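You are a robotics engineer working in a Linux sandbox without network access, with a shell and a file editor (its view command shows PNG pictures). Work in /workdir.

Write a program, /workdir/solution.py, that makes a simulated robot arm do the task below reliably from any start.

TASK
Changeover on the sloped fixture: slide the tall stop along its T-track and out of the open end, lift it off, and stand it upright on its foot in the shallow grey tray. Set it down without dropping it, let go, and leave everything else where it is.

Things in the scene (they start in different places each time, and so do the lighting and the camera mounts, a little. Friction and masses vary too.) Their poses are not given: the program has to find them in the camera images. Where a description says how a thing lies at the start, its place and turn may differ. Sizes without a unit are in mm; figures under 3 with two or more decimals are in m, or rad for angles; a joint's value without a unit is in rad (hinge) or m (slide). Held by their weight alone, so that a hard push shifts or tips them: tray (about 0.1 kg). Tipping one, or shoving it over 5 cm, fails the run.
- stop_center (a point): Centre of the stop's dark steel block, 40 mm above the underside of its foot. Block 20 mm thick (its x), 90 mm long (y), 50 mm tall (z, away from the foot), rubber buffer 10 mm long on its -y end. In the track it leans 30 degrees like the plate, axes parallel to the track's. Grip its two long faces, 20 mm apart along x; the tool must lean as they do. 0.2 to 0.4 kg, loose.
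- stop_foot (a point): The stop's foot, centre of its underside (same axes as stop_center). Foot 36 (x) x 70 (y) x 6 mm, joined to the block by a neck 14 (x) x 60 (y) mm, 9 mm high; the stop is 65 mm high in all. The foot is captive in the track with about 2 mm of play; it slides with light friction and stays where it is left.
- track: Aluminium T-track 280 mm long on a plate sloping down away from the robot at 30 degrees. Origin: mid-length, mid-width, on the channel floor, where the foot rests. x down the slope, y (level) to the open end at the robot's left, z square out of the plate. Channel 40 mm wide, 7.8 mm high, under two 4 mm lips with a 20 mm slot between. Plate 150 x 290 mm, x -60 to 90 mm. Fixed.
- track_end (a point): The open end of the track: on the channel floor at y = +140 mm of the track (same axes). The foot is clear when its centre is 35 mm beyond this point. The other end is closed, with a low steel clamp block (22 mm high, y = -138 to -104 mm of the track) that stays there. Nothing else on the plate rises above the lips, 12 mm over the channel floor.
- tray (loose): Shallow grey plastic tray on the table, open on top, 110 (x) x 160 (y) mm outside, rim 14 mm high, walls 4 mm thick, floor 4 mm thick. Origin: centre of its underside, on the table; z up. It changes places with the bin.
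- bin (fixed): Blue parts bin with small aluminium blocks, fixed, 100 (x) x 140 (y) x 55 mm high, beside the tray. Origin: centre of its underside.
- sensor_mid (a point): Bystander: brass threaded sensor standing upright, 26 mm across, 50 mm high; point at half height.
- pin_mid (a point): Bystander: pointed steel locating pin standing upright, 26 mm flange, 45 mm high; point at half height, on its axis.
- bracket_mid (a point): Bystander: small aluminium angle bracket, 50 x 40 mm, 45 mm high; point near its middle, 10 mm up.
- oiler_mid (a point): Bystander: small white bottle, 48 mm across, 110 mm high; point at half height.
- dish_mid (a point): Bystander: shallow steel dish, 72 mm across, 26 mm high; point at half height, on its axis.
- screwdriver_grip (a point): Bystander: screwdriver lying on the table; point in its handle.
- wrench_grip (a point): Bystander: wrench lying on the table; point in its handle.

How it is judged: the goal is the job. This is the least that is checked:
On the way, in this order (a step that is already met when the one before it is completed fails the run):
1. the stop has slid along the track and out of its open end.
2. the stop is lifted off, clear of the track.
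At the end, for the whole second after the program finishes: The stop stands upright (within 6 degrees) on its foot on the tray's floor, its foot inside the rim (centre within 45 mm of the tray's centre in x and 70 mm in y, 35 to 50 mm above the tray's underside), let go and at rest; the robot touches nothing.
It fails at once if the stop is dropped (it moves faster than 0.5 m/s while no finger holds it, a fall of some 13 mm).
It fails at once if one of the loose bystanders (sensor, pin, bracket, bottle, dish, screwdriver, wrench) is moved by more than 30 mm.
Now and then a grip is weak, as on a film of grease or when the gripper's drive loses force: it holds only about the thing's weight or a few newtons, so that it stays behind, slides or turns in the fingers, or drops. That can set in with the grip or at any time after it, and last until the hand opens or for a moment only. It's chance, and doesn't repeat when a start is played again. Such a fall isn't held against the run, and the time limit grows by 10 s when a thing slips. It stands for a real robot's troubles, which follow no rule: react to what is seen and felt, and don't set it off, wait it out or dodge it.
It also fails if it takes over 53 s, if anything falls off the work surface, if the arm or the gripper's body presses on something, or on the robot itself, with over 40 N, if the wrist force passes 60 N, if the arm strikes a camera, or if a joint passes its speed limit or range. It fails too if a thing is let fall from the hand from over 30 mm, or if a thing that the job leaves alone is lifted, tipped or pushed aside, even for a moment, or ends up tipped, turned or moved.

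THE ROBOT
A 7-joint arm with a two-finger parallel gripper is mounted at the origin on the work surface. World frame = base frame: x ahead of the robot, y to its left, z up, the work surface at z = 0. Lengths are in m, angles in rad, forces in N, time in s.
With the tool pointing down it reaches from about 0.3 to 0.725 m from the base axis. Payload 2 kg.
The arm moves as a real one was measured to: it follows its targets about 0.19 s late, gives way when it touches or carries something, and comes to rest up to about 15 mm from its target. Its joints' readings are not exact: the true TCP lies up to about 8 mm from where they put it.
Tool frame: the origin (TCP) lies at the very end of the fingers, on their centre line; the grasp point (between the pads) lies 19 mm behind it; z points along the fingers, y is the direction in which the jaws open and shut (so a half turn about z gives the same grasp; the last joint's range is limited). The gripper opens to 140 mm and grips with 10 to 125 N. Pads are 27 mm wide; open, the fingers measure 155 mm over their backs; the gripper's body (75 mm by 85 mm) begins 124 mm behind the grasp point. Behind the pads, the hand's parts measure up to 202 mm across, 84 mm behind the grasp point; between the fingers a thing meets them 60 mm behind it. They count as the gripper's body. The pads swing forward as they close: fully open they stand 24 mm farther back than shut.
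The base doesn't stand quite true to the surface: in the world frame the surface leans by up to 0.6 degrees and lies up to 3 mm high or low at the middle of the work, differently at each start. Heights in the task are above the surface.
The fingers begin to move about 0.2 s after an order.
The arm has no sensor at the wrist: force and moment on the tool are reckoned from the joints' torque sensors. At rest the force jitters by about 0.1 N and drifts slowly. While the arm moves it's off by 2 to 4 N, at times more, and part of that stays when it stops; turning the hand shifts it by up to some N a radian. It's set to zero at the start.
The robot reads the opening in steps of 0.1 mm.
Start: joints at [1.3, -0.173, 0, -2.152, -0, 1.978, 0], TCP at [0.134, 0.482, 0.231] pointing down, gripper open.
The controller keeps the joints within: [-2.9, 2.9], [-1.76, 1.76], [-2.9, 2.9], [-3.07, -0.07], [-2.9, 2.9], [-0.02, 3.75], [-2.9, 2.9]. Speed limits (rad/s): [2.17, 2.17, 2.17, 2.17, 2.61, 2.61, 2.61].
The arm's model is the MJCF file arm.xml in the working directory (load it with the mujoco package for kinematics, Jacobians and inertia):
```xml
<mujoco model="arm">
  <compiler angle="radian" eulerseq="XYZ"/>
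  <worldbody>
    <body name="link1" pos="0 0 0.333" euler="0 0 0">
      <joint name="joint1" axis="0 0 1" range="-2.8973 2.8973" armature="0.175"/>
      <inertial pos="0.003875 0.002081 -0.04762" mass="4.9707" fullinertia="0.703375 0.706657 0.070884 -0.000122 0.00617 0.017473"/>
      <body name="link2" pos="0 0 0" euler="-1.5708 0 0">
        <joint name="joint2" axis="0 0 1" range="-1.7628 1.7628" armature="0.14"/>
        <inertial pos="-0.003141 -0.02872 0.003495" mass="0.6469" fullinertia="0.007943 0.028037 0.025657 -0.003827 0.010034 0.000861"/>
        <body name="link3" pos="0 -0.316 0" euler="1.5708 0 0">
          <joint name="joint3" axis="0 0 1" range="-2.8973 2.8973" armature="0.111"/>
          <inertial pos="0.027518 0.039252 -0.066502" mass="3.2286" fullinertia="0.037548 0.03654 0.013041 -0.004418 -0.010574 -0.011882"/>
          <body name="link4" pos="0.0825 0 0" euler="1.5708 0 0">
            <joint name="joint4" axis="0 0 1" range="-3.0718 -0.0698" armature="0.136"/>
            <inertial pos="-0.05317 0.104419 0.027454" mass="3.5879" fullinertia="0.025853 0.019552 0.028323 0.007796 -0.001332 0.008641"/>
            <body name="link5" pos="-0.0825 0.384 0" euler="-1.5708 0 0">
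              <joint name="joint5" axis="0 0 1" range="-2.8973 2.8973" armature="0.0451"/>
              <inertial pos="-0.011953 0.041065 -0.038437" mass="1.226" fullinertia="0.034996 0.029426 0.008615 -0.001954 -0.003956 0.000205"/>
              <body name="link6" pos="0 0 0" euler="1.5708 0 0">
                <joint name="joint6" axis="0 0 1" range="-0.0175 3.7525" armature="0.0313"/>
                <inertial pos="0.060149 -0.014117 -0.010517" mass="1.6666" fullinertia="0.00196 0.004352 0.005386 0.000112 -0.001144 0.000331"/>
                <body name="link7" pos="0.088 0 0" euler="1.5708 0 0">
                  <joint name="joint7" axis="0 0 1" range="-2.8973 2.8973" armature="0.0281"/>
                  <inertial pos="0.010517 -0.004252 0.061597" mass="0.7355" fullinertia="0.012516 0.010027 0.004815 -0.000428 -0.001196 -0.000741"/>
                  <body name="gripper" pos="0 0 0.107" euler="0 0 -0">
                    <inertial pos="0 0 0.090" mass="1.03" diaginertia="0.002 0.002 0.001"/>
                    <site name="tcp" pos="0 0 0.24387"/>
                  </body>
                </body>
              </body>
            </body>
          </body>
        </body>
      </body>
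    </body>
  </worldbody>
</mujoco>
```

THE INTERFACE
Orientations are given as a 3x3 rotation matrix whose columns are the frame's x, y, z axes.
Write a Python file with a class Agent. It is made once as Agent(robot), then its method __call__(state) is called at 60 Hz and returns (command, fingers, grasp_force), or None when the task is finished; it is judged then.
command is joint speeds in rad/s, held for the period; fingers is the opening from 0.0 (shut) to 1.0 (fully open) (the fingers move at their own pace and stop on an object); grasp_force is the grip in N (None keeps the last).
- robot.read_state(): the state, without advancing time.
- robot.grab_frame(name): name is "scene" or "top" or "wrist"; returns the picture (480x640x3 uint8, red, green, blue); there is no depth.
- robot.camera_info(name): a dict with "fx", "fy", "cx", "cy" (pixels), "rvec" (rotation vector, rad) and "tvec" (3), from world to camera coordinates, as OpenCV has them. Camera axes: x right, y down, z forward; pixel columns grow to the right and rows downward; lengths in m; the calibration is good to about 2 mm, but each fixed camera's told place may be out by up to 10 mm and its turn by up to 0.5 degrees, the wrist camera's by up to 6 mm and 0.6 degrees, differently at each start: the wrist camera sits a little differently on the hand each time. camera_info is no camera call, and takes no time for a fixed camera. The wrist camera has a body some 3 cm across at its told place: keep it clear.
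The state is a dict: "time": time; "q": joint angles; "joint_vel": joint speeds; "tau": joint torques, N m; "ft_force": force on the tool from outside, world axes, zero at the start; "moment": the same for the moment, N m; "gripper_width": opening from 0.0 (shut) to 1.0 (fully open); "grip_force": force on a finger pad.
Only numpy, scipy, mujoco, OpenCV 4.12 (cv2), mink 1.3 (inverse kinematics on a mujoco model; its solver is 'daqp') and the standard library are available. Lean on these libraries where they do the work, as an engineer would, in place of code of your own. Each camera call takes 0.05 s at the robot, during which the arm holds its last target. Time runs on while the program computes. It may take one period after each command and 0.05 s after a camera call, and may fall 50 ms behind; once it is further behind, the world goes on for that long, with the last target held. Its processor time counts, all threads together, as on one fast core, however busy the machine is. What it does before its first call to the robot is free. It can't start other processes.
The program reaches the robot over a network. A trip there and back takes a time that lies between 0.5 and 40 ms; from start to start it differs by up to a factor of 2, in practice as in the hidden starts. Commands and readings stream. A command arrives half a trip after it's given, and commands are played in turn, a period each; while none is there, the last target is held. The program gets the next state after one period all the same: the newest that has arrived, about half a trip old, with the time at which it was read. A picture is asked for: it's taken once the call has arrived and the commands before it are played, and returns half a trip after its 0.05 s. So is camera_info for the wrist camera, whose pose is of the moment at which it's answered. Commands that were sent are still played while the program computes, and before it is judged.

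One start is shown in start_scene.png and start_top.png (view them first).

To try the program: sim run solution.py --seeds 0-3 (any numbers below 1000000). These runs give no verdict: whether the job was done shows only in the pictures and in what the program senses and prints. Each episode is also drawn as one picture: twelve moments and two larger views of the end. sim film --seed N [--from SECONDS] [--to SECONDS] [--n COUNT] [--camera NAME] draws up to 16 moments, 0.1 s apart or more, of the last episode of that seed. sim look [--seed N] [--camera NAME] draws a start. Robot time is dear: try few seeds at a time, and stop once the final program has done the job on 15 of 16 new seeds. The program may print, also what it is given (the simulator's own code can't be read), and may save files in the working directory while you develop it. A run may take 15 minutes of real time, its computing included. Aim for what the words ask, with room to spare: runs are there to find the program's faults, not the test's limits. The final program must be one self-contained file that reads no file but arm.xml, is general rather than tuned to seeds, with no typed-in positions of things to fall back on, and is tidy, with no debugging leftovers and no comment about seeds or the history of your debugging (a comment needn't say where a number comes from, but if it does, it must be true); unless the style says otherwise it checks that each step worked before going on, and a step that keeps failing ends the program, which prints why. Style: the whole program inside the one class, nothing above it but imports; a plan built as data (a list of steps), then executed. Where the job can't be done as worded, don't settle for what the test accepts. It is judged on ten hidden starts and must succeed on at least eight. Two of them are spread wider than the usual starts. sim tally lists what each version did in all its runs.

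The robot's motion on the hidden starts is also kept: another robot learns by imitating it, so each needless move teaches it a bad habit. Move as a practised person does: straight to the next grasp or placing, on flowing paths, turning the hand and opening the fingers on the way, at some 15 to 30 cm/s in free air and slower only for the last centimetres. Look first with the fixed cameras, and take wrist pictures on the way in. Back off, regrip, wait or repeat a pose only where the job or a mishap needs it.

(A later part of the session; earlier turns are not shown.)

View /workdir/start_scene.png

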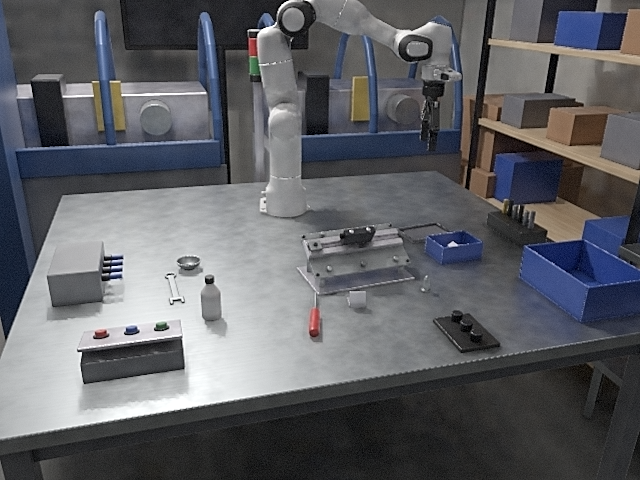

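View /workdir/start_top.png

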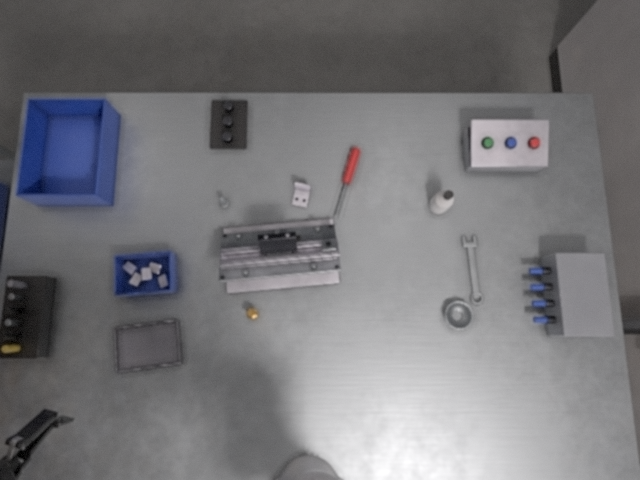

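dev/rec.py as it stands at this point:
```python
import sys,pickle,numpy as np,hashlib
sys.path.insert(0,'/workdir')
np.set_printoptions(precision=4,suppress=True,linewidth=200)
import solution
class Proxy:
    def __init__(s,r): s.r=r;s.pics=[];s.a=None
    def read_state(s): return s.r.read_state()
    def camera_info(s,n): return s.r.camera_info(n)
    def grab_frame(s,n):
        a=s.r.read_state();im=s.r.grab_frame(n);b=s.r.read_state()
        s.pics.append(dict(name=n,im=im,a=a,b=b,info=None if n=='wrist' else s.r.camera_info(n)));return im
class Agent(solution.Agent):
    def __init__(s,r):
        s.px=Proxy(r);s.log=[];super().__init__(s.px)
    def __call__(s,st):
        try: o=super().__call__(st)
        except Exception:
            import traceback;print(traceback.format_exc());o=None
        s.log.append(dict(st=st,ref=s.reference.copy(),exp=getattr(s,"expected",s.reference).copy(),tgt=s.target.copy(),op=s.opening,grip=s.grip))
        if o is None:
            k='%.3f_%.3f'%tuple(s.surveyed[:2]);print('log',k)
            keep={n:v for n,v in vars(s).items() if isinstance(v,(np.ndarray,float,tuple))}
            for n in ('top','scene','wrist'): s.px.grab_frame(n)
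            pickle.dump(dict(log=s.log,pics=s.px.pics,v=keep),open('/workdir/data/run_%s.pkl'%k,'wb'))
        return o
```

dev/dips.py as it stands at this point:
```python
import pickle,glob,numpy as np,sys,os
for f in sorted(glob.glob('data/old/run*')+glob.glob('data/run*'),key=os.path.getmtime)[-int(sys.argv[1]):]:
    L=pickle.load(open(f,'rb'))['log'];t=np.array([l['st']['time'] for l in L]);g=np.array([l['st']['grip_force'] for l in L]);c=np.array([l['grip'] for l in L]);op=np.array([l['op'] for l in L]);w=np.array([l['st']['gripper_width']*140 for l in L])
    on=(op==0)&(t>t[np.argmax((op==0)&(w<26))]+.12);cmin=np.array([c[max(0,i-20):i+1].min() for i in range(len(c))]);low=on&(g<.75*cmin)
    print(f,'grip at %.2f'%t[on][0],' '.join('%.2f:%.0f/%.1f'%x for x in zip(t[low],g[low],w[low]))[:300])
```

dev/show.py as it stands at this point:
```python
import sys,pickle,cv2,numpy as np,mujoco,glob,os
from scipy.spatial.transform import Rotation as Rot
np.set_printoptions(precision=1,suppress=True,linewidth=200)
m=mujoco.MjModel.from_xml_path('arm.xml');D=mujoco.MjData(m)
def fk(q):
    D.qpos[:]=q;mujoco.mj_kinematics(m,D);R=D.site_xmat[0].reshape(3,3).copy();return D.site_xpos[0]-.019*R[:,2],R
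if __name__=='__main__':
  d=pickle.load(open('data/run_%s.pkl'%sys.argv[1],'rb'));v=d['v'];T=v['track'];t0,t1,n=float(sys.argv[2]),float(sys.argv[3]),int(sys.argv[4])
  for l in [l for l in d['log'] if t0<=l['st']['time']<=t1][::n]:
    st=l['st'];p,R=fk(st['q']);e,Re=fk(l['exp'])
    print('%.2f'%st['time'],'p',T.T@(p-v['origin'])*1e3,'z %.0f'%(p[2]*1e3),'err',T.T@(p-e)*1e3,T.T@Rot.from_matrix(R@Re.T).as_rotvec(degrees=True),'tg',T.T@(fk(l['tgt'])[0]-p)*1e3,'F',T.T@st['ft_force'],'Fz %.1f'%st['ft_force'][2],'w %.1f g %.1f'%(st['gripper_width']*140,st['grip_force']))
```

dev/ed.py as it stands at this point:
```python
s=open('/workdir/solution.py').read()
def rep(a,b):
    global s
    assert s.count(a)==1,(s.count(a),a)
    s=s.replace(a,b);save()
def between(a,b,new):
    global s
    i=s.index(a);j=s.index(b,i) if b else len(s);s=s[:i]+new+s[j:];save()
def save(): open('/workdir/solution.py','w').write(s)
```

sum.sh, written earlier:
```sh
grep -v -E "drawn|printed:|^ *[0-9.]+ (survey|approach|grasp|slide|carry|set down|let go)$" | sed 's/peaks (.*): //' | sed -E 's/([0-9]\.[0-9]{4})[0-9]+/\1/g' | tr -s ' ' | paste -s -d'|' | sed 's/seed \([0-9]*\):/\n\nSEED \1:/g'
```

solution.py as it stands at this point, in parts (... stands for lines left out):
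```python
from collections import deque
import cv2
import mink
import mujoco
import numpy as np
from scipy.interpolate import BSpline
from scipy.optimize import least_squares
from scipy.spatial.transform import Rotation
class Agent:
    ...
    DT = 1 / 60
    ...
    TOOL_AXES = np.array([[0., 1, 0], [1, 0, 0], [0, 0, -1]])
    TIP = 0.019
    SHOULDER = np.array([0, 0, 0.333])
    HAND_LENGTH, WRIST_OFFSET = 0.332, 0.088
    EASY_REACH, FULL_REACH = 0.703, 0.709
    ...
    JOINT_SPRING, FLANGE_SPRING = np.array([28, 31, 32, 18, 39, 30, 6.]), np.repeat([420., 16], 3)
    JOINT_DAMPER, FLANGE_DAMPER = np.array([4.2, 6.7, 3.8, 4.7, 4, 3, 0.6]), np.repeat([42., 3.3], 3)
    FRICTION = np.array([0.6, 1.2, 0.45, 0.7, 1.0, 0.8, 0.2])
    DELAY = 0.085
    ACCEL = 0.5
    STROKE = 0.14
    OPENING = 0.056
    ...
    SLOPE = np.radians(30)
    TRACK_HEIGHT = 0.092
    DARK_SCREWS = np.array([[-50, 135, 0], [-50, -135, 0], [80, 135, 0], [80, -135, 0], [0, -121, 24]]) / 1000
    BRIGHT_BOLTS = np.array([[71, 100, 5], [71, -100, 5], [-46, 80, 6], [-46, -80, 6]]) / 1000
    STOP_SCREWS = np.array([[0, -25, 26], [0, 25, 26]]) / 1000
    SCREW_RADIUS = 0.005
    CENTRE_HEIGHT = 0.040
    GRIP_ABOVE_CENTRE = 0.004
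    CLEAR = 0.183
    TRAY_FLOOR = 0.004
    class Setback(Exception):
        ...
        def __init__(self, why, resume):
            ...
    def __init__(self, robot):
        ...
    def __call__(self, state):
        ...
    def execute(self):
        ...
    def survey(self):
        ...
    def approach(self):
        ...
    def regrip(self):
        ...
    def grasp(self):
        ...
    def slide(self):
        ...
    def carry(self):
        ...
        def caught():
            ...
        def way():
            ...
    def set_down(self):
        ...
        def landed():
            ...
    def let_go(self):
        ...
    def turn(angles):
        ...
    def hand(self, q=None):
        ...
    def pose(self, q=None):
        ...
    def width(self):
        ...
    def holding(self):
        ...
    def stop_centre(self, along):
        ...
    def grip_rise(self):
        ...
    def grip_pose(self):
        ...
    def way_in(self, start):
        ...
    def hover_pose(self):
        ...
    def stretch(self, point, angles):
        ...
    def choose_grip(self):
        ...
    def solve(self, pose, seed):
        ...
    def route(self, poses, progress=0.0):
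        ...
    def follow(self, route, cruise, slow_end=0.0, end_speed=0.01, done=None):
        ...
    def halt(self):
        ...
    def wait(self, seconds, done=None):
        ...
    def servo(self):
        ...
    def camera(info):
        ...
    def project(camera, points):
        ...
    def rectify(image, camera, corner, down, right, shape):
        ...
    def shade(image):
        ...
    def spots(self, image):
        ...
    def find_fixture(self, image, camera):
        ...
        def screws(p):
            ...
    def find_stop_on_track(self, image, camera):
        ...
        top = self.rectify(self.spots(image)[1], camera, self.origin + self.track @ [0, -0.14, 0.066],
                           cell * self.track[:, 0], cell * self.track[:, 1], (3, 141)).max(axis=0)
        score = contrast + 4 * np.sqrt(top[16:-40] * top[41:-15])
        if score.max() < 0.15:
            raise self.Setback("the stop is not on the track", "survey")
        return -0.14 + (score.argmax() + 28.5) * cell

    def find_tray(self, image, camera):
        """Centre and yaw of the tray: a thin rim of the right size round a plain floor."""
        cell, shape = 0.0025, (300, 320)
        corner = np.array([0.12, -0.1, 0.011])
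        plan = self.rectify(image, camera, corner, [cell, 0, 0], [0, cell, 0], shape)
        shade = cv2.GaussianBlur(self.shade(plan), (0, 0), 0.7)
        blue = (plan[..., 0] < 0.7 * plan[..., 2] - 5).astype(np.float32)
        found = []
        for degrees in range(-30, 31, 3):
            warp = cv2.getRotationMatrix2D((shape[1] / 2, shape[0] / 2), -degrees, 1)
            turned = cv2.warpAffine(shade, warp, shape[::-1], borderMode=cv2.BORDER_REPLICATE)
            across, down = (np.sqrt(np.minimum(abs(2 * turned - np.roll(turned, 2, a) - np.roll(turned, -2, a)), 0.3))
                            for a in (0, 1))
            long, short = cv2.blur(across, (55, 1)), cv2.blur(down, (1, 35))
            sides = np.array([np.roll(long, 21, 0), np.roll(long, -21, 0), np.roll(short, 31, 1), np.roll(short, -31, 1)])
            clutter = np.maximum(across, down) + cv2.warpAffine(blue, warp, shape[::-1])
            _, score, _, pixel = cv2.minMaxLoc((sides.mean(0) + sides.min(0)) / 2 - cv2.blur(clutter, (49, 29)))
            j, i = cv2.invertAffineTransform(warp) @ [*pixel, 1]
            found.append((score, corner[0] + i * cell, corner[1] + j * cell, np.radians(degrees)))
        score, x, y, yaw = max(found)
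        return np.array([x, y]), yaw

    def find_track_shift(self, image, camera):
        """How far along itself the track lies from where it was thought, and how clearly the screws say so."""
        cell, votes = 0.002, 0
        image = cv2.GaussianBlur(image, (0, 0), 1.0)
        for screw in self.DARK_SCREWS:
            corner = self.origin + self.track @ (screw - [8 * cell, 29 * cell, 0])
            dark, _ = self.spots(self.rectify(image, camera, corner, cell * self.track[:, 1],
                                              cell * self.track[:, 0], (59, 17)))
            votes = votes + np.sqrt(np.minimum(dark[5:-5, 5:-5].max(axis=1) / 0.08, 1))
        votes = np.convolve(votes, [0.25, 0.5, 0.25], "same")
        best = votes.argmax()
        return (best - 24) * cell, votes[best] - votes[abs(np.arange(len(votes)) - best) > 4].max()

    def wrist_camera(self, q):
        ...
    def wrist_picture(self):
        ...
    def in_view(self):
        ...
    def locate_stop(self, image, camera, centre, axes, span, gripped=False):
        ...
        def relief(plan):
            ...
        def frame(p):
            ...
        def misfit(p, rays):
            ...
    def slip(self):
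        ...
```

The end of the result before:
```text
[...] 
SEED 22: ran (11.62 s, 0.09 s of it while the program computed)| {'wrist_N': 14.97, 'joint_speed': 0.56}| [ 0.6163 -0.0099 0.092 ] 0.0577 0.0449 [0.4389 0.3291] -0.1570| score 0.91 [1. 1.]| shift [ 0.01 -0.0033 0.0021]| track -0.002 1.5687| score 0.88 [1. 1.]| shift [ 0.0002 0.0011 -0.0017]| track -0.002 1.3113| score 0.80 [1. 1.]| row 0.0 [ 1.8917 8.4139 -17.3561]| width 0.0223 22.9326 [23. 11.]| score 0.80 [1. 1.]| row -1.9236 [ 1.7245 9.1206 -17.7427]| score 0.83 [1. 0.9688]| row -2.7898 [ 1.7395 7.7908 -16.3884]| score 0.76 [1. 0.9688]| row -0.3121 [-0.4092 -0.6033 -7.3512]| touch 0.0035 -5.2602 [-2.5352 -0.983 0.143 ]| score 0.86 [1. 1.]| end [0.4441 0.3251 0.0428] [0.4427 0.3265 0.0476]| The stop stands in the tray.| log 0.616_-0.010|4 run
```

```bash
cd /workdir; sim run dev/rec.py --seeds 26-41 > /tmp/o.txt; grep -v -E "score|shift|track [-0-9]" /tmp/o.txt | sed -E 's/(row [-0-9.e]+) \[.*/\1/' | bash dev/sum.sh; python dev/dips.py 16
```

```text


SEED 26: ran (11.76 s, 0.08 s of it while the program computed)| {'wrist_N': 10.74, 'joint_speed': 0.56}| [ 0.5208 -0.0009 0.092 ] 0.0802 -0.0010 [0.3669 0.2917] -0.0523| row 0.0| width 0.0187 42.4276 [30. 0.]| row -0.6377| row -0.5953| row -0.8749| touch 0.0019 -4.1926 [-1.2417 -0.589 2.0048]| end [0.3823 0.29 0.0489] [0.3756 0.2872 0.0466]| The stop stands in the tray.| log 0.521_-0.001|

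SEED 27: ran (11.83 s, 0.08 s of it while the program computed)| {'wrist_N': 5.83, 'joint_speed': 0.56}| [ 0.5721 -0.0022 0.092 ] -0.0668 0.0229 [0.3283 0.3401] -0.1047| row 0.0| width 0.0190 39.4462 [29.5 7. ]| row -0.1130| row -0.0409| row -0.2760| touch 0.0020 -4.6958 [-1.481 -0.8186 0.9028]| end [0.3216 0.3381 0.048 ] [0.3249 0.3377 0.0485]| The stop stands in the tray.| log 0.572_-0.002|

SEED 28: ran (12.08 s, 0.11 s of it while the program computed)| {'wrist_N': 11.01, 'joint_speed': 0.57}| [ 0.5614 -0.0235 0.092 ] -0.1768 -0.0230 [0.4 0.295] 0.1047| row 0.0| width 0.0189 43.6212 [29.5 11. ]| row -0.6866| row -0.4909| row -0.5718| touch 0.0065 -3.8282 [-2.1969 -1.8234 2.6488]| end [0.4065 0.2798 0.045 ] [0.403 0.2806 0.0521]| The stop stands in the tray.| log 0.561_-0.024|

SEED 29: ran (12.59 s, 0.09 s of it while the program computed)| {'wrist_N': 6.8, 'joint_speed': 0.46}| [ 0.4824 -0.1497 0.092 ] -0.0862 -0.0510 [0.403 0.2401] 0.0523| row 0.0| width 0.0189 39.0816 [30. 0.]| row 0.0165| row 0.0130| row -0.3290| touch -0.0028 -3.5601 [-2.3479 0.5527 2.8892]| end [0.4055 0.2398 0.0497] [0.4032 0.2377 0.0459]| The stop stands in the tray.| log 0.482_-0.150|

SEED 30: ran (11.02 s, 0.08 s of it while the program computed)| {'wrist_N': 4.16, 'joint_speed': 0.33}| [ 0.4676 -0.1092 0.092 ] 0.0429 0.0289 [0.5183 0.2862] 0.0523| row 0.0| width 0.0190 40.6607 [30. 0.]| row 0.0518| row 0.0608| row -0.2406| touch 0.0016 -3.4258 [-1.7081 0.9955 2.2284]| end [0.5278 0.2845 0.0426] [0.5233 0.2836 0.0416]| The stop stands in the tray.| log 0.468_-0.109|

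SEED 31: ran (13.72 s, 0.13 s of it while the program computed)| {'wrist_N': 5.87, 'joint_speed': 0.29}| [ 0.4409 -0.1393 0.092 ] -0.0116 -0.0510 [0.4408 0.337 ] 0.1047| row 0.0| width 0.0188 41.9777 [30. 0.]| row -0.2376| 6.1 s, slide: the grip is weak| 6.10 regrip| regrip at [ 0.0032 0.1188 -0.0006] 0.0698| row 0.0| width 0.0187 42.9874 [30. 0.]| row -0.0404| row 0.0108| row -0.1551| touch 0.0026 -4.1767 [-2.0417 -0.1044 1.2778]| end [0.4252 0.3298 0.0495] [0.4332 0.3322 0.0497]| The stop stands in the tray.| log 0.441_-0.139|

SEED 32: ran (10.86 s, 0.13 s of it while the program computed)| {'wrist_N': 5.29, 'joint_speed': 0.4}| [0.4962 0.046 0.092 ] -0.0674 0.0429 [0.5725 0.425 ] 0.0| row 0.0| width 0.0186 42.4649 [30. 0.]| row -0.0837| row -0.0165| row -0.0734| touch 0.0058 -3.8062 [-1.4564 -1.2938 1.5936]| end [0.5808 0.4168 0.0555] [0.5757 0.4117 0.055 ]| The stop stands in the tray.| log 0.496_0.046|

SEED 33: ran (12.32 s, 0.13 s of it while the program computed)| {'wrist_N': 6.44, 'joint_speed': 0.55}| [ 0.5738 -0.0793 0.092 ] -0.0985 -0.0190 [0.4031 0.2393] -0.1047| row 0.0| width 0.0190 38.4440 [28. 7.]| row -0.1095| row -0.1022| row -0.3384| touch 0.0032 -5.2894 [-0.8914 -1.7271 -0.0447]| end [0.4101 0.2286 0.0451] [0.4054 0.2301 0.0453]| The stop stands in the tray.| log 0.574_-0.079|

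SEED 34: ran (10.54 s, 0.07 s of it while the program computed)| {'wrist_N': 4.56, 'joint_speed': 0.37}| [ 0.4474 -0.014 0.092 ] 0.0630 0.0229 [0.5524 0.303 ] 0.0523| row 0.0| width 0.0188 42.3662 [30. 0.]| row -0.0099| row 0.0175| row -0.2111| touch 0.0045 -3.6734 [-1.1795 0.6554 1.5597]| end [0.5623 0.3063 0.0471] [0.5569 0.3055 0.0463]| The stop stands in the tray.| log 0.447_-0.014|

SEED 35: ran (12.47 s, 0.1 s of it while the program computed)| {'wrist_N': 7.79, 'joint_speed': 0.39}| [ 0.5165 -0.1694 0.092 ] 0.1794 -0.0550 [ 0.6572 -0.1225] -0.4188| row 0.0| width 0.0190 38.7850 [30. 0.]| row -0.0065| row 0.0870| row -0.3157| touch -0.0020 -2.6871 [-3.2113 -0.0026 8.2516]| end [ 0.6585 -0.1263 0.0409] [ 0.6594 -0.1235 0.0417]| The stop stands in the tray.| log 0.517_-0.169|

SEED 36: ran (11.62 s, 0.07 s of it while the program computed)| {'wrist_N': 4.55, 'joint_speed': 0.56}| [ 0.4966 -0.082 0.092 ] -0.0367 -0.0030 [0.4226 0.2087] -0.0523| row 0.0| width 0.0189 39.3226 [30. 0.]| row -0.0419| row -0.0656| row -0.2184| touch 0.0016 -4.6083 [-1.1196 -0.002 1.2249]| end [0.4238 0.2069 0.0455] [0.4224 0.2042 0.0477]| The stop stands in the tray.| log 0.497_-0.082|

SEED 37: ran (11.12 s, 0.07 s of it while the program computed)| {'wrist_N': 6.95, 'joint_speed': 0.34}| [ 0.4448 -0.0129 0.092 ] 0.0874 -0.0070 [0.6288 0.2795] 0.0523| row 0.0| width 0.0190 42.5130 [30. 0.]| row -0.0329| row -0.0174| row -0.0744| touch 5.1988e-05 -3.8844 [-0.8694 -0.7517 1.2717]| end [0.633 0.2805 0.0397] [0.63 0.2765 0.0382]| The stop stands in the tray.| log 0.445_-0.013|

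SEED 38: ran (12.11 s, 0.08 s of it while the program computed)| {'wrist_N': 6.1, 'joint_speed': 0.3}| [ 0.4483 -0.1654 0.092 ] 0.0545 -0.0510 [0.456 0.2639] -0.1047| row 0.0| width 0.0188 39.9011 [30. 0.]| row 0.0593| row 0.0705| row -0.0875| touch -0.0013 -3.4830 [-0.899 0.0864 1.7481]| end [0.4526 0.2596 0.0463] [0.4535 0.2605 0.0465]| The stop stands in the tray.| log 0.448_-0.165|

SEED 39: ran (10.74 s, 0.12 s of it while the program computed)| {'wrist_N': 9.29, 'joint_speed': 0.31}| [ 0.4548 -0.0224 0.092 ] -0.0748 0.0229 [0.5457 0.3352] 0.0523| row 0.0| width 0.0189 40.2393 [30. 0.]| row -0.0450| row 0.0098| row -0.1860| touch 0.0072 -5.3268 [-1.3437 1.1696 -0.0197]| end [0.5417 0.3345 0.0531] [0.5447 0.3324 0.0519]| The stop stands in the tray.| log 0.455_-0.022|

SEED 40: ran (11.79 s, 0.08 s of it while the program computed)| {'wrist_N': 8.16, 'joint_speed': 0.37}| [ 0.4934 -0.1531 0.092 ] -0.1751 0.0389 [0.5655 0.373 ] -0.1047| row 0.0| width 0.0189 43.9477 [30. 0.]| row 0.0133| row -0.0619| row -0.2672| touch 0.0005 -4.1523 [-1.3332 -1.0984 1.3193]| end [0.5821 0.3727 0.0443] [0.575 0.3724 0.0438]| The stop stands in the tray.| log 0.493_-0.153|

SEED 41: ran (12.92 s, 0.09 s of it while the program computed)| {'wrist_N': 7.72, 'joint_speed': 0.46}| [ 0.592 -0.1534 0.092 ] 0.1344 -0.0190 [0.3647 0.2964] 0.1047| row 0.0| width 0.0187 41.7282 [ 29.5 -18. ]| row -0.0566| row -0.0569| row -0.4343| touch -0.0053 -4.1797 [-0.6609 -3.6816 1.9993]| end [0.3724 0.2933 0.0517] [0.3723 0.2887 0.0504]| The stop stands in the tray.| log 0.592_-0.153|16 run
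data/run_0.572_-0.002.pkl grip at 4.47 
data/run_0.561_-0.024.pkl grip at 4.67 8.91:41/19.0 8.93:33/19.2
data/run_0.521_-0.001.pkl grip at 4.54 
data/run_0.482_-0.150.pkl grip at 5.00 
data/run_0.468_-0.109.pkl grip at 4.47 
data/run_0.496_0.046.pkl grip at 4.28 
data/run_0.441_-0.139.pkl grip at 4.78 5.05:27/19.3 5.07:24/19.4 5.08:23/19.4 5.10:23/19.4 5.12:23/19.4 5.13:22/19.4 5.15:22/19.4 5.17:22/19.4 5.18:22/19.4 5.20:22/19.4 5.22:22/19.4 5.23:22/19.4 5.25:22/19.4 5.27:22/19.4 5.28:22/19.4 5.30:22/19.4 5.32:22/19.4 5.33:22/19.4 5.35:22/19.4 5.37:22/19.4 5.38:22/19.4 5.40:22/19.4 5.42:22/19.4 5
data/run_0.574_-0.079.pkl grip at 4.80 
data/run_0.447_-0.014.pkl grip at 4.08 
data/run_0.517_-0.169.pkl grip at 5.08 
data/run_0.445_-0.013.pkl grip at 4.23 
data/run_0.497_-0.082.pkl grip at 4.58 8.78:42/19.0 8.79:34/19.2 8.81:29/19.3 8.82:27/19.3 8.84:26/19.4 8.86:26/19.4 8.88:26/19.4 8.89:25/19.4 8.91:25/19.4
data/run_0.448_-0.165.pkl grip at 4.82 
data/run_0.455_-0.022.pkl grip at 4.27 
data/run_0.493_-0.153.pkl grip at 4.76 
data/run_0.592_-0.153.pkl grip at 4.96
```

```bash
cd /workdir; python dev/show.py 0.497_-0.082 8.5 9.8 4; ls pics/*_35.png; cp $(ls -t pics/film*_35.png | head -1) pics/a.png
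```

View /workdir/pics/a.png

```text
8.51 p [-68.4 289.7 -74.2] z 65 err [-6.5 -2.9 -6.9] [ 0.1  0.1 -0.1] tg [12.8  4.6 -2.7] F [ 3.5 -0.1 -2.8] Fz -4.2 w 18.3 g 65.4
8.57 p [-65.5 289.7 -78.9] z 59 err [-5.4 -2.8 -8.3] [ 0.1  0.2 -0.1] tg [12.3  5.   0.6] F [ 3.4  0.2 -3.7] Fz -4.9 w 18.3 g 65.4
8.64 p [-63.4 289.8 -82.3] z 55 err [-4.9 -2.7 -8.8] [ 0.1  0.3 -0.1] tg [12.3  5.4  2.7] F [ 2.5  0.5 -3. ] Fz -3.9 w 18.3 g 65.4
8.71 p [-61.7 290.  -84.5] z 52 err [-4.7 -2.6 -8.5] [ 0.   0.4 -0.2] tg [12.7  5.7  3.6] F [-0.7  0.2  0.1] Fz 0.4 w 18.3 g 65.8
8.78 p [-60.3 290.7 -84.3] z 52 err [-4.8 -1.9 -5.9] [ 0.1  0.3 -0.1] tg [13.3  5.3  1.9] F [ 1.3  0.9 -2.2] Fz -2.6 w 19.0 g 42.5
8.84 p [-58.9 291.5 -83.6] z 52 err [-4.8 -1.1 -2.9] [ 0.1  0.2 -0.1] tg [13.8  4.6 -0.6] F [-0.8  0.4 -0.3] Fz 0.1 w 19.4 g 26.3
8.91 p [-57.5 292.3 -82.9] z 52 err [-4.7 -0.3  0.1] [ 0.2  0.  -0.1] tg [14.3  3.9 -3.6] F [-1.9  0.   1. ] Fz 1.8 w 19.4 g 25.3
8.97 p [-56.1 293.1 -82.3] z 52 err [-4.7  0.4  3. ] [ 0.2 -0.1 -0. ] tg [-13.4  -1.5   6.1] F [-2.3  0.2  1.2] Fz 2.2 w 19.4 g 25.2
9.04 p [-54.8 293.7 -82.2] z 51 err [-2.1  1.1  3. ] [ 0.2 -0.2  0. ] tg [-10.2  -2.7   1.5] F [-1.4  0.7  0.8] Fz 1.4 w 19.4 g 25.2
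9.11 p [-55.1 293.7 -81.8] z 51 err [-0.1  1.1  2.1] [ 0.2 -0.2  0. ] tg [-7.5 -2.5  1. ] F [ 0.9  0.9 -2.6] Fz -2.6 w 19.4 g 24.4
9.18 p [-55.5 293.6 -81.4] z 52 err [0.6 1.  1.9] [ 0.1 -0.2  0. ] tg [-4.8 -1.8  0.2] F [-0.3  0.9 -0.9] Fz -0.6 w 23.4 g 0.0
9.24 p [-55.5 293.7 -81. ] z 52 err [1.1 1.2 2. ] [ 0.1 -0.3  0.1] tg [-5.1 -1.9  1. ] F [-0.3  1.  -0.8] Fz -0.5 w 39.7 g 0.0
9.31 p [-55.5 293.7 -81. ] z 52 err [1.4 1.2 1.8] [ 0.1 -0.3  0.1] tg [-9.2 -2.7  6. ] F [-0.2  1.  -0.9] Fz -0.7 w 54.8 g 0.0
9.38 p [-55.5 293.7 -81. ] z 52 err [1.8 1.1 1.1] [ 0.1 -0.3  0.1] tg [-12.8  -2.7  12.6] F [-0.2  1.  -1.1] Fz -0.8 w 56.0 g 0.0
9.44 p [-55.8 293.6 -80.8] z 53 err [ 2.4  0.9 -0.7] [ 0.1 -0.2  0.1] tg [-16.7  -2.5  20.4] F [ 0.3  1.1 -1.4] Fz -1.3 w 56.0 g 0.0
9.51 p [-57.3 293.3 -79.6] z 54 err [ 2.7  0.4 -3.2] [ 0.  -0.1  0. ] tg [-20.6  -2.2  28.9] F [ 0.3  1.  -1.9] Fz -1.8 w 56.0 g 0.0
9.57 p [-59.7 293.1 -76.1] z 59 err [ 2.9 -0.  -5.3] [-0.   0.1 -0. ] tg [-25.1  -2.3  37. ] F [ 0.7  1.1 -1.8] Fz -1.9 w 56.0 g 0.0
9.64 p [-63.  293.3 -70. ] z 66 err [ 3.3 -0.2 -6.5] [-0.1  0.2 -0. ] tg [-29.6  -3.   42.9] F [ 0.9  1.1 -2. ] Fz -2.2 w 56.0 g 0.0
9.71 p [-67.4 293.6 -61.3] z 75 err [ 3.6 -0.1 -7. ] [-0.1  0.3 -0.1] tg [-31.7  -4.   43.8] F [ 1.   0.7 -2.1] Fz -2.3 w 56.0 g 0.0
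9.78 p [-73.2 293.9 -50.4] z 88 err [ 3.6  0.1 -6.5] [-0.2  0.4 -0.1] tg [-31.1  -4.8  40.1] F [ 0.1  0.4 -1.7] Fz -1.6 w 56.0 g 0.0
pics/film_69_35.png
```

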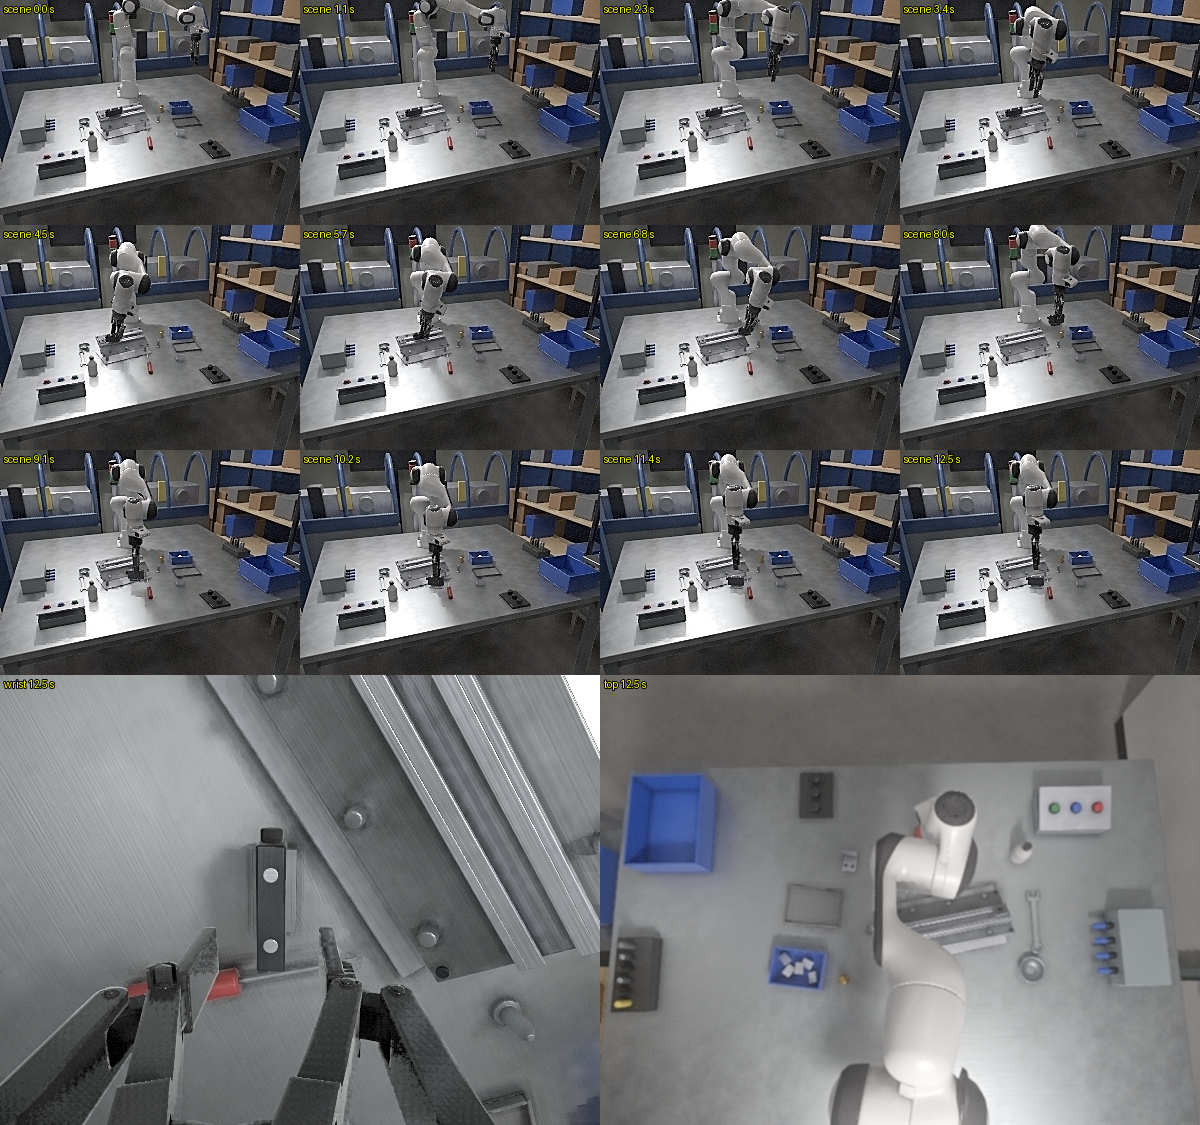

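```bash
cd /workdir; cat > dev/tray.py <<'E'
import sys,pickle,glob,time,os,numpy as np,cv2
sys.path.insert(0,'.');np.set_printoptions(precision=3,suppress=True,linewidth=200)
import solution
class R:
    def read_state(s): return {'q':np.zeros(7),'time':0}
self=solution.Agent(R())
if not os.path.exists('data/tops.pkl') or len(sys.argv)>1:
    T={}
    for f in sorted(glob.glob('data/run*')):
        p=pickle.load(open(f,'rb'))['pics'][0];T[tuple(p['info']['tvec'])]=(f[5:-4],p['im'],p['info'])
    for f in sorted(glob.glob('data/fix*')):
        d=pickle.load(open(f,'rb'));T[tuple(d['top_i']['tvec'])]=(f[5:-4],d['top'],d['top_i'])
    pickle.dump(list(T.values()),open('data/tops.pkl','wb'))
def find_bin(image,camera):
    cell,corner=.005,np.array([.1,-.5,.04])
    plan=self.rectify(image,camera,corner,[cell,0,0],[0,cell,0],(160,240)).astype(np.float32)
    blue=(plan[...,0]<.7*plan[...,2]-5).astype(np.float32)
    S=cv2.blur(blue,(29,21))*2-cv2.blur(blue,(51,43))*3
    _,score,_,(j,i)=cv2.minMaxLoc(S);S[max(i-15,0):i+15,max(j-15,0):j+15]=-9
    return corner[:2]+cell*np.array([i,j]),score,S.max()
def find_tray(image,camera,b):
    cell,half=.0025,140;size=2*half+1
    shade=cv2.GaussianBlur(self.shade(image),(0,0),.6);found=[]
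    rr=np.hypot(*np.mgrid[-half:half+1,-half:half+1])*cell
    mask=((rr>.1)&(rr<.27)).astype(np.uint8)
    for yaw in np.radians(np.arange(-30,31,2)):
        A=self.turn([yaw,0,0])*cell;corner=np.r_[b,.011]-half*(A[:,0]+A[:,1])
        t=self.rectify(shade,camera,corner,A[:,0],A[:,1],(size,size))
        def line(ax,n):
            k=(n,1) if ax==0 else (1,n);s=cv2.blur(t,k)
            e=np.hypot(2*s-np.roll(s,2,ax)-np.roll(s,-2,ax),.5*(np.roll(s,2,ax)-np.roll(s,-2,ax)))
            return np.sqrt(np.minimum(e,.25))
        ac,dn=line(0,13),line(1,13)
        long,short=cv2.blur(ac,(45,1)),cv2.blur(dn,(1,27))
        sides=np.array([np.roll(long,21,0),np.roll(long,-21,0),np.roll(short,31,1),np.roll(short,-31,1)])
        S=(sides.mean(0)+sides.min(0))/2-cv2.blur(np.maximum(ac,dn),(47,27))
        _,sc,_,(j,i)=cv2.minMaxLoc(S,mask);S[max(i-12,0):i+12,max(j-12,0):j+12]=-1
        found.append((sc,*(corner+A@[i,j,0])[:2],yaw,cv2.minMaxLoc(S,mask)[1]))
    F=np.array(found);b_=F[F[:,0].argmax()]
    return b_[1:4],b_[0],max(F[:,4].max(),np.r_[0,F[np.hypot(*(F[:,1:3]-b_[1:3]).T)>.04,0]].max())
for n,im,info in pickle.load(open('data/tops.pkl','rb')):
    cam=self.camera(info);t=time.process_time();b,s,s2=find_bin(im,cam);r=find_tray(im,cam,b)
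    print(n,b,'%.2f %.2f'%(s,s2),r[0],r[0][:2]-b,'%.2f %.2f'%r[1:],'%.0fms'%((time.process_time()-t)*1e3))
E
python dev/tray.py
```

```text
fix012 [0.59  0.375] 0.72 0.22 [0.438 0.404 0.07 ] [-0.152  0.029] 0.30 0.08 194ms
run_0.441_-0.139 [0.61 0.33] 0.74 0.22 [0.444 0.336 0.175] [-0.166  0.006] 0.29 0.06 188ms
fix003 [0.75  0.695] 0.64 0.62 [ 0.855  0.626 -0.524] [ 0.105 -0.069] 0.09 0.07 190ms
run_0.445_-0.013 [0.46 0.28] 0.69 0.20 [0.628 0.279 0.07 ] [ 0.168 -0.001] 0.33 0.08 165ms
run_0.447_-0.014 [0.38  0.345] 0.57 0.23 [0.552 0.303 0.035] [ 0.172 -0.042] 0.33 0.05 154ms
run_0.448_-0.165 [0.635 0.275] 0.67 0.24 [ 0.455  0.268 -0.14 ] [-0.18  -0.007] 0.34 0.08 159ms
run_0.455_-0.022 [0.39 0.36] 0.73 0.21 [0.546 0.335 0.035] [ 0.156 -0.025] 0.35 0.14 149ms
run_0.468_-0.109 [0.34  0.295] 0.63 0.22 [0.518 0.287 0.07 ] [ 0.178 -0.008] 0.33 0.11 153ms
fix018 [0.59 0.38] 0.72 0.24 [0.415 0.333 0.07 ] [-0.175 -0.047] 0.32 0.06 150ms
run_0.482_-0.150 [0.595 0.285] 0.58 0.46 [0.401 0.241 0.035] [-0.194 -0.044] 0.39 0.08 153ms
run_0.485_-0.194 [0.365 0.385] 0.49 0.22 [0.539 0.422 0.14 ] [0.174 0.037] 0.30 0.07 155ms
run_0.493_-0.153 [0.74 0.56] 0.22 0.00 [ 0.567  0.372 -0.14 ] [-0.173 -0.188] 0.37 0.08 152ms
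run_0.496_0.046 [0.76  0.595] 0.22 0.14 [0.573 0.426 0.035] [-0.187 -0.169] 0.39 0.07 160ms
run_0.497_-0.082 [0.61 0.26] 0.68 0.23 [ 0.421  0.207 -0.035] [-0.189 -0.053] 0.32 0.05 164ms
fix019 [0.485 0.345] 0.65 0.23 [ 0.313  0.366 -0.035] [-0.172  0.021] 0.29 0.06 155ms
fix023 [0.505 0.355] 0.73 0.24 [ 0.345  0.353 -0.035] [-0.16  -0.002] 0.34 0.07 160ms
fix013 [0.635 0.2  ] 0.34 0.12 [0.485 0.262 0.105] [-0.15   0.062] 0.35 0.09 156ms
run_0.517_-0.169 [0.41 0.26] 0.64 0.25 [ 0.578  0.219 -0.14 ] [ 0.168 -0.041] 0.20 0.04 158ms
fix014 [0.495 0.4  ] 0.77 0.25 [ 0.316  0.385 -0.14 ] [-0.179 -0.015] 0.33 0.07 165ms
run_0.521_-0.001 [0.545 0.32 ] 0.71 0.25 [ 0.358  0.293 -0.07 ] [-0.187 -0.027] 0.26 0.07 190ms
fix016 [0.63 0.28] 0.76 0.21 [0.451 0.29  0.07 ] [-0.179  0.01 ] 0.25 0.06 173ms
fix020 [0.36 0.31] 0.74 0.24 [ 0.526  0.288 -0.07 ] [ 0.166 -0.022] 0.32 0.06 186ms
fix017 [0.595 0.35 ] 0.56 0.20 [0.435 0.287 0.035] [-0.16  -0.063] 0.34 0.07 209ms
fix011 [0.55 0.2 ] 0.78 0.24 [0.388 0.213 0.   ] [-0.163  0.012] 0.28 0.07 187ms
run_0.544_-0.136 [0.75  0.595] 0.20 0.10 [ 0.546  0.73  -0.07 ] [-0.204  0.135] 0.10 0.10 176ms
fix015 [0.58 0.43] 0.69 0.23 [0.405 0.43  0.07 ] [-0.175  0.   ] 0.26 0.06 193ms
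run_0.561_-0.024 [0.58 0.25] 0.69 0.23 [0.399 0.296 0.105] [-0.181  0.046] 0.34 0.10 187ms
run_0.572_-0.002 [0.515 0.345] 0.72 0.22 [ 0.328  0.339 -0.105] [-0.187 -0.006] 0.35 0.06 181ms
run_0.574_-0.079 [0.575 0.23 ] 0.75 0.23 [ 0.404  0.236 -0.14 ] [-0.171  0.006] 0.35 0.06 183ms
run_0.592_-0.153 [0.54 0.29] 0.66 0.27 [0.363 0.297 0.105] [-0.177  0.007] 0.36 0.06 162ms
fix002 [0.41 0.25] 0.67 0.22 [ 0.585  0.244 -0.105] [ 0.175 -0.006] 0.39 0.09 165ms
fix010 [0.555 0.415] 0.73 0.23 [ 0.378  0.425 -0.07 ] [-0.177  0.01 ] 0.25 0.08 167ms
fix022 [0.625 0.32 ] 0.74 0.26 [ 0.439  0.328 -0.14 ] [-0.186  0.008] 0.37 0.08 157ms
fix005 [0.36  0.395] 0.40 0.18 [ 0.535  0.39  -0.07 ] [ 0.175 -0.005] 0.36 0.09 159ms
fix004 [0.545 0.3  ] 0.74 0.24 [0.385 0.28  0.   ] [-0.16 -0.02] 0.28 0.07 173ms
fix021 [0.765 0.625] 0.24 0.22 [ 0.861  0.654 -0.035] [0.096 0.029] 0.11 0.11 192ms
fix000 [0.43 0.41] 0.64 0.21 [ 0.61   0.35  -0.175] [ 0.18 -0.06] 0.35 0.11 191ms
fix001 [0.52  0.375] 0.83 0.24 [0.354 0.324 0.035] [-0.166 -0.051] 0.33 0.05 169ms
fix006 [0.37 0.37] 0.71 0.25 [0.522 0.413 0.07 ] [0.152 0.043] 0.23 0.06 179ms
fix007 [0.55 0.22] 0.75 0.24 [ 0.387  0.219 -0.07 ] [-0.163 -0.001] 0.37 0.08 175ms
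fix008 [0.45  0.345] 0.73 0.22 [ 0.627  0.33  -0.07 ] [ 0.177 -0.015] 0.29 0.08 193ms
fix009 [0.365 0.365] 0.36 0.22 [ 0.538  0.382 -0.105] [0.173 0.017] 0.34 0.10 207ms
```

```bash
cd /workdir; python - <<'E'
import sys;sys.path.insert(0,'dev')
from ed import *
between("    def find_tray","    def find_track_shift",'''    def find_tray(self, image, camera):
        """Centre and yaw of the tray: a thin rim of the right size round a plain floor."""
        cell, half = 0.0025, 175
        shade = cv2.GaussianBlur(self.shade(image), (0, 0), 0.6)
        cells = np.moveaxis(np.mgrid[-half:half + 1, -half:half + 1], 0, -1).astype(np.float32)
        middle, within = np.array([0.48, 0.27, 0.011]), (np.linalg.norm(cells, axis=2) < half - 36).astype(np.uint8)

        def lines(plan, axis):
            plan = cv2.blur(plan, (1, 13) if axis else (13, 1))
            before, after = np.roll(plan, 2, axis), np.roll(plan, -2, axis)
            return np.sqrt(np.minimum(cv2.magnitude(2 * plan - before - after, (before - after) / 2), 0.25))

        found = []
        for yaw in np.radians(np.arange(-30, 31, 2.5)):
            down, right, _ = self.turn([yaw, 0, 0]).T * cell
            corner = middle - half * (down + right)
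            plan = self.rectify(shade, camera, corner, down, right, within.shape)
            lengthwise, crosswise = lines(plan, 0), lines(plan, 1)
            long, short = cv2.blur(lengthwise, (45, 1)), cv2.blur(crosswise, (1, 27))
            sides = np.array([np.roll(long, 21, 0), np.roll(long, -21, 0), np.roll(short, 31, 1), np.roll(short, -31, 1)])
            clutter = cv2.blur(np.maximum(lengthwise, crosswise), (47, 27))
            _, score, _, (j, i) = cv2.minMaxLoc((sides.mean(axis=0) + sides.min(axis=0)) / 2 - clutter, within)
            found.append((score, *(corner + i * down + j * right)[:2], yaw))
        score, x, y, yaw = max(found)
        self.dbg = found
        if score < 0.12:
            raise self.Setback("the tray is not in the picture", "survey")
        return np.array([x, y]), yaw

''')
E
cat > dev/tray.py <<'E'
import sys,pickle,glob,time,os,numpy as np,cv2
sys.path.insert(0,'.');np.set_printoptions(precision=3,suppress=True,linewidth=200)
import solution
class R:
    def read_state(s): return {'q':np.zeros(7),'time':0}
self=solution.Agent(R())
for n,im,info in pickle.load(open('data/tops.pkl','rb')):
    cam=self.camera(info);t=time.process_time();c,yaw=self.find_tray(im,cam);t=time.process_time()-t;F=np.array(self.dbg)
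    print(n,c,'%.2f'%yaw,'%.2f %.2f'%(F[:,0].max(),np.r_[0,F[np.hypot(*(F[:,1:3]-c).T)>.04,0]].max()),'%.0fms'%(t*1e3))
E
python dev/tray.py
```

```text
fix012 [0.439 0.406] 0.04 0.30 0.00 183ms
run_0.441_-0.139 [0.444 0.336] 0.13 0.29 0.00 169ms
fix003 [0.61 0.28] 0.00 0.42 0.00 180ms
run_0.445_-0.013 [0.627 0.281] 0.04 0.33 0.00 174ms
run_0.447_-0.014 [0.551 0.303] 0.04 0.33 0.00 171ms
run_0.448_-0.165 [0.457 0.268] -0.13 0.34 0.00 171ms
run_0.455_-0.022 [0.547 0.335] 0.04 0.35 0.00 172ms
run_0.468_-0.109 [0.519 0.287] 0.04 0.33 0.00 183ms
fix018 [0.417 0.335] 0.09 0.31 0.00 173ms
run_0.482_-0.150 [0.401 0.242] 0.04 0.39 0.00 173ms
run_0.485_-0.194 [0.541 0.422] 0.13 0.30 0.00 167ms
run_0.493_-0.153 [0.569 0.369] -0.13 0.37 0.00 167ms
run_0.496_0.046 [0.573 0.424] 0.04 0.39 0.00 201ms
run_0.497_-0.082 [0.417 0.208] -0.04 0.32 0.00 173ms
fix019 [0.312 0.368] 0.00 0.29 0.00 162ms
fix023 [0.343 0.351] -0.04 0.34 0.00 161ms
fix013 [0.486 0.26 ] 0.09 0.39 0.00 175ms
run_0.517_-0.169 [0.578 0.219] -0.09 0.22 0.00 187ms
fix014 [0.316 0.385] -0.13 0.33 0.00 176ms
run_0.521_-0.001 [0.358 0.293] -0.04 0.26 0.00 189ms
fix016 [0.451 0.29 ] 0.09 0.24 0.00 188ms
fix020 [0.526 0.288] -0.04 0.33 0.00 204ms
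fix017 [0.434 0.288] 0.04 0.34 0.00 188ms
fix011 [0.388 0.213] 0.00 0.28 0.00 155ms
run_0.544_-0.136 [0.538 0.23 ] -0.04 0.40 0.00 166ms
fix015 [0.402 0.439] 0.09 0.25 0.00 165ms
run_0.561_-0.024 [0.4   0.296] 0.09 0.33 0.09 152ms
run_0.572_-0.002 [0.328 0.339] -0.09 0.35 0.00 189ms
run_0.574_-0.079 [0.405 0.237] -0.13 0.34 0.00 191ms
run_0.592_-0.153 [0.362 0.295] 0.09 0.35 0.00 209ms
fix002 [0.586 0.246] -0.09 0.40 0.00 192ms
fix010 [0.379 0.425] -0.04 0.26 0.00 172ms
fix022 [0.44  0.328] -0.13 0.37 0.00 186ms
fix005 [0.533 0.391] -0.09 0.35 0.00 166ms
fix004 [0.385 0.28 ] 0.00 0.28 0.00 176ms
fix021 [0.638 0.257] 0.04 0.36 0.00 199ms
fix000 [0.609 0.351] -0.13 0.34 0.10 178ms
fix001 [0.355 0.325] 0.04 0.32 0.00 200ms
fix006 [0.523 0.414] 0.09 0.23 0.00 197ms
fix007 [0.385 0.218] -0.09 0.37 0.00 206ms
fix008 [0.626 0.33 ] -0.09 0.29 0.08 219ms
fix009 [0.537 0.381] -0.13 0.34 0.00 210ms
```

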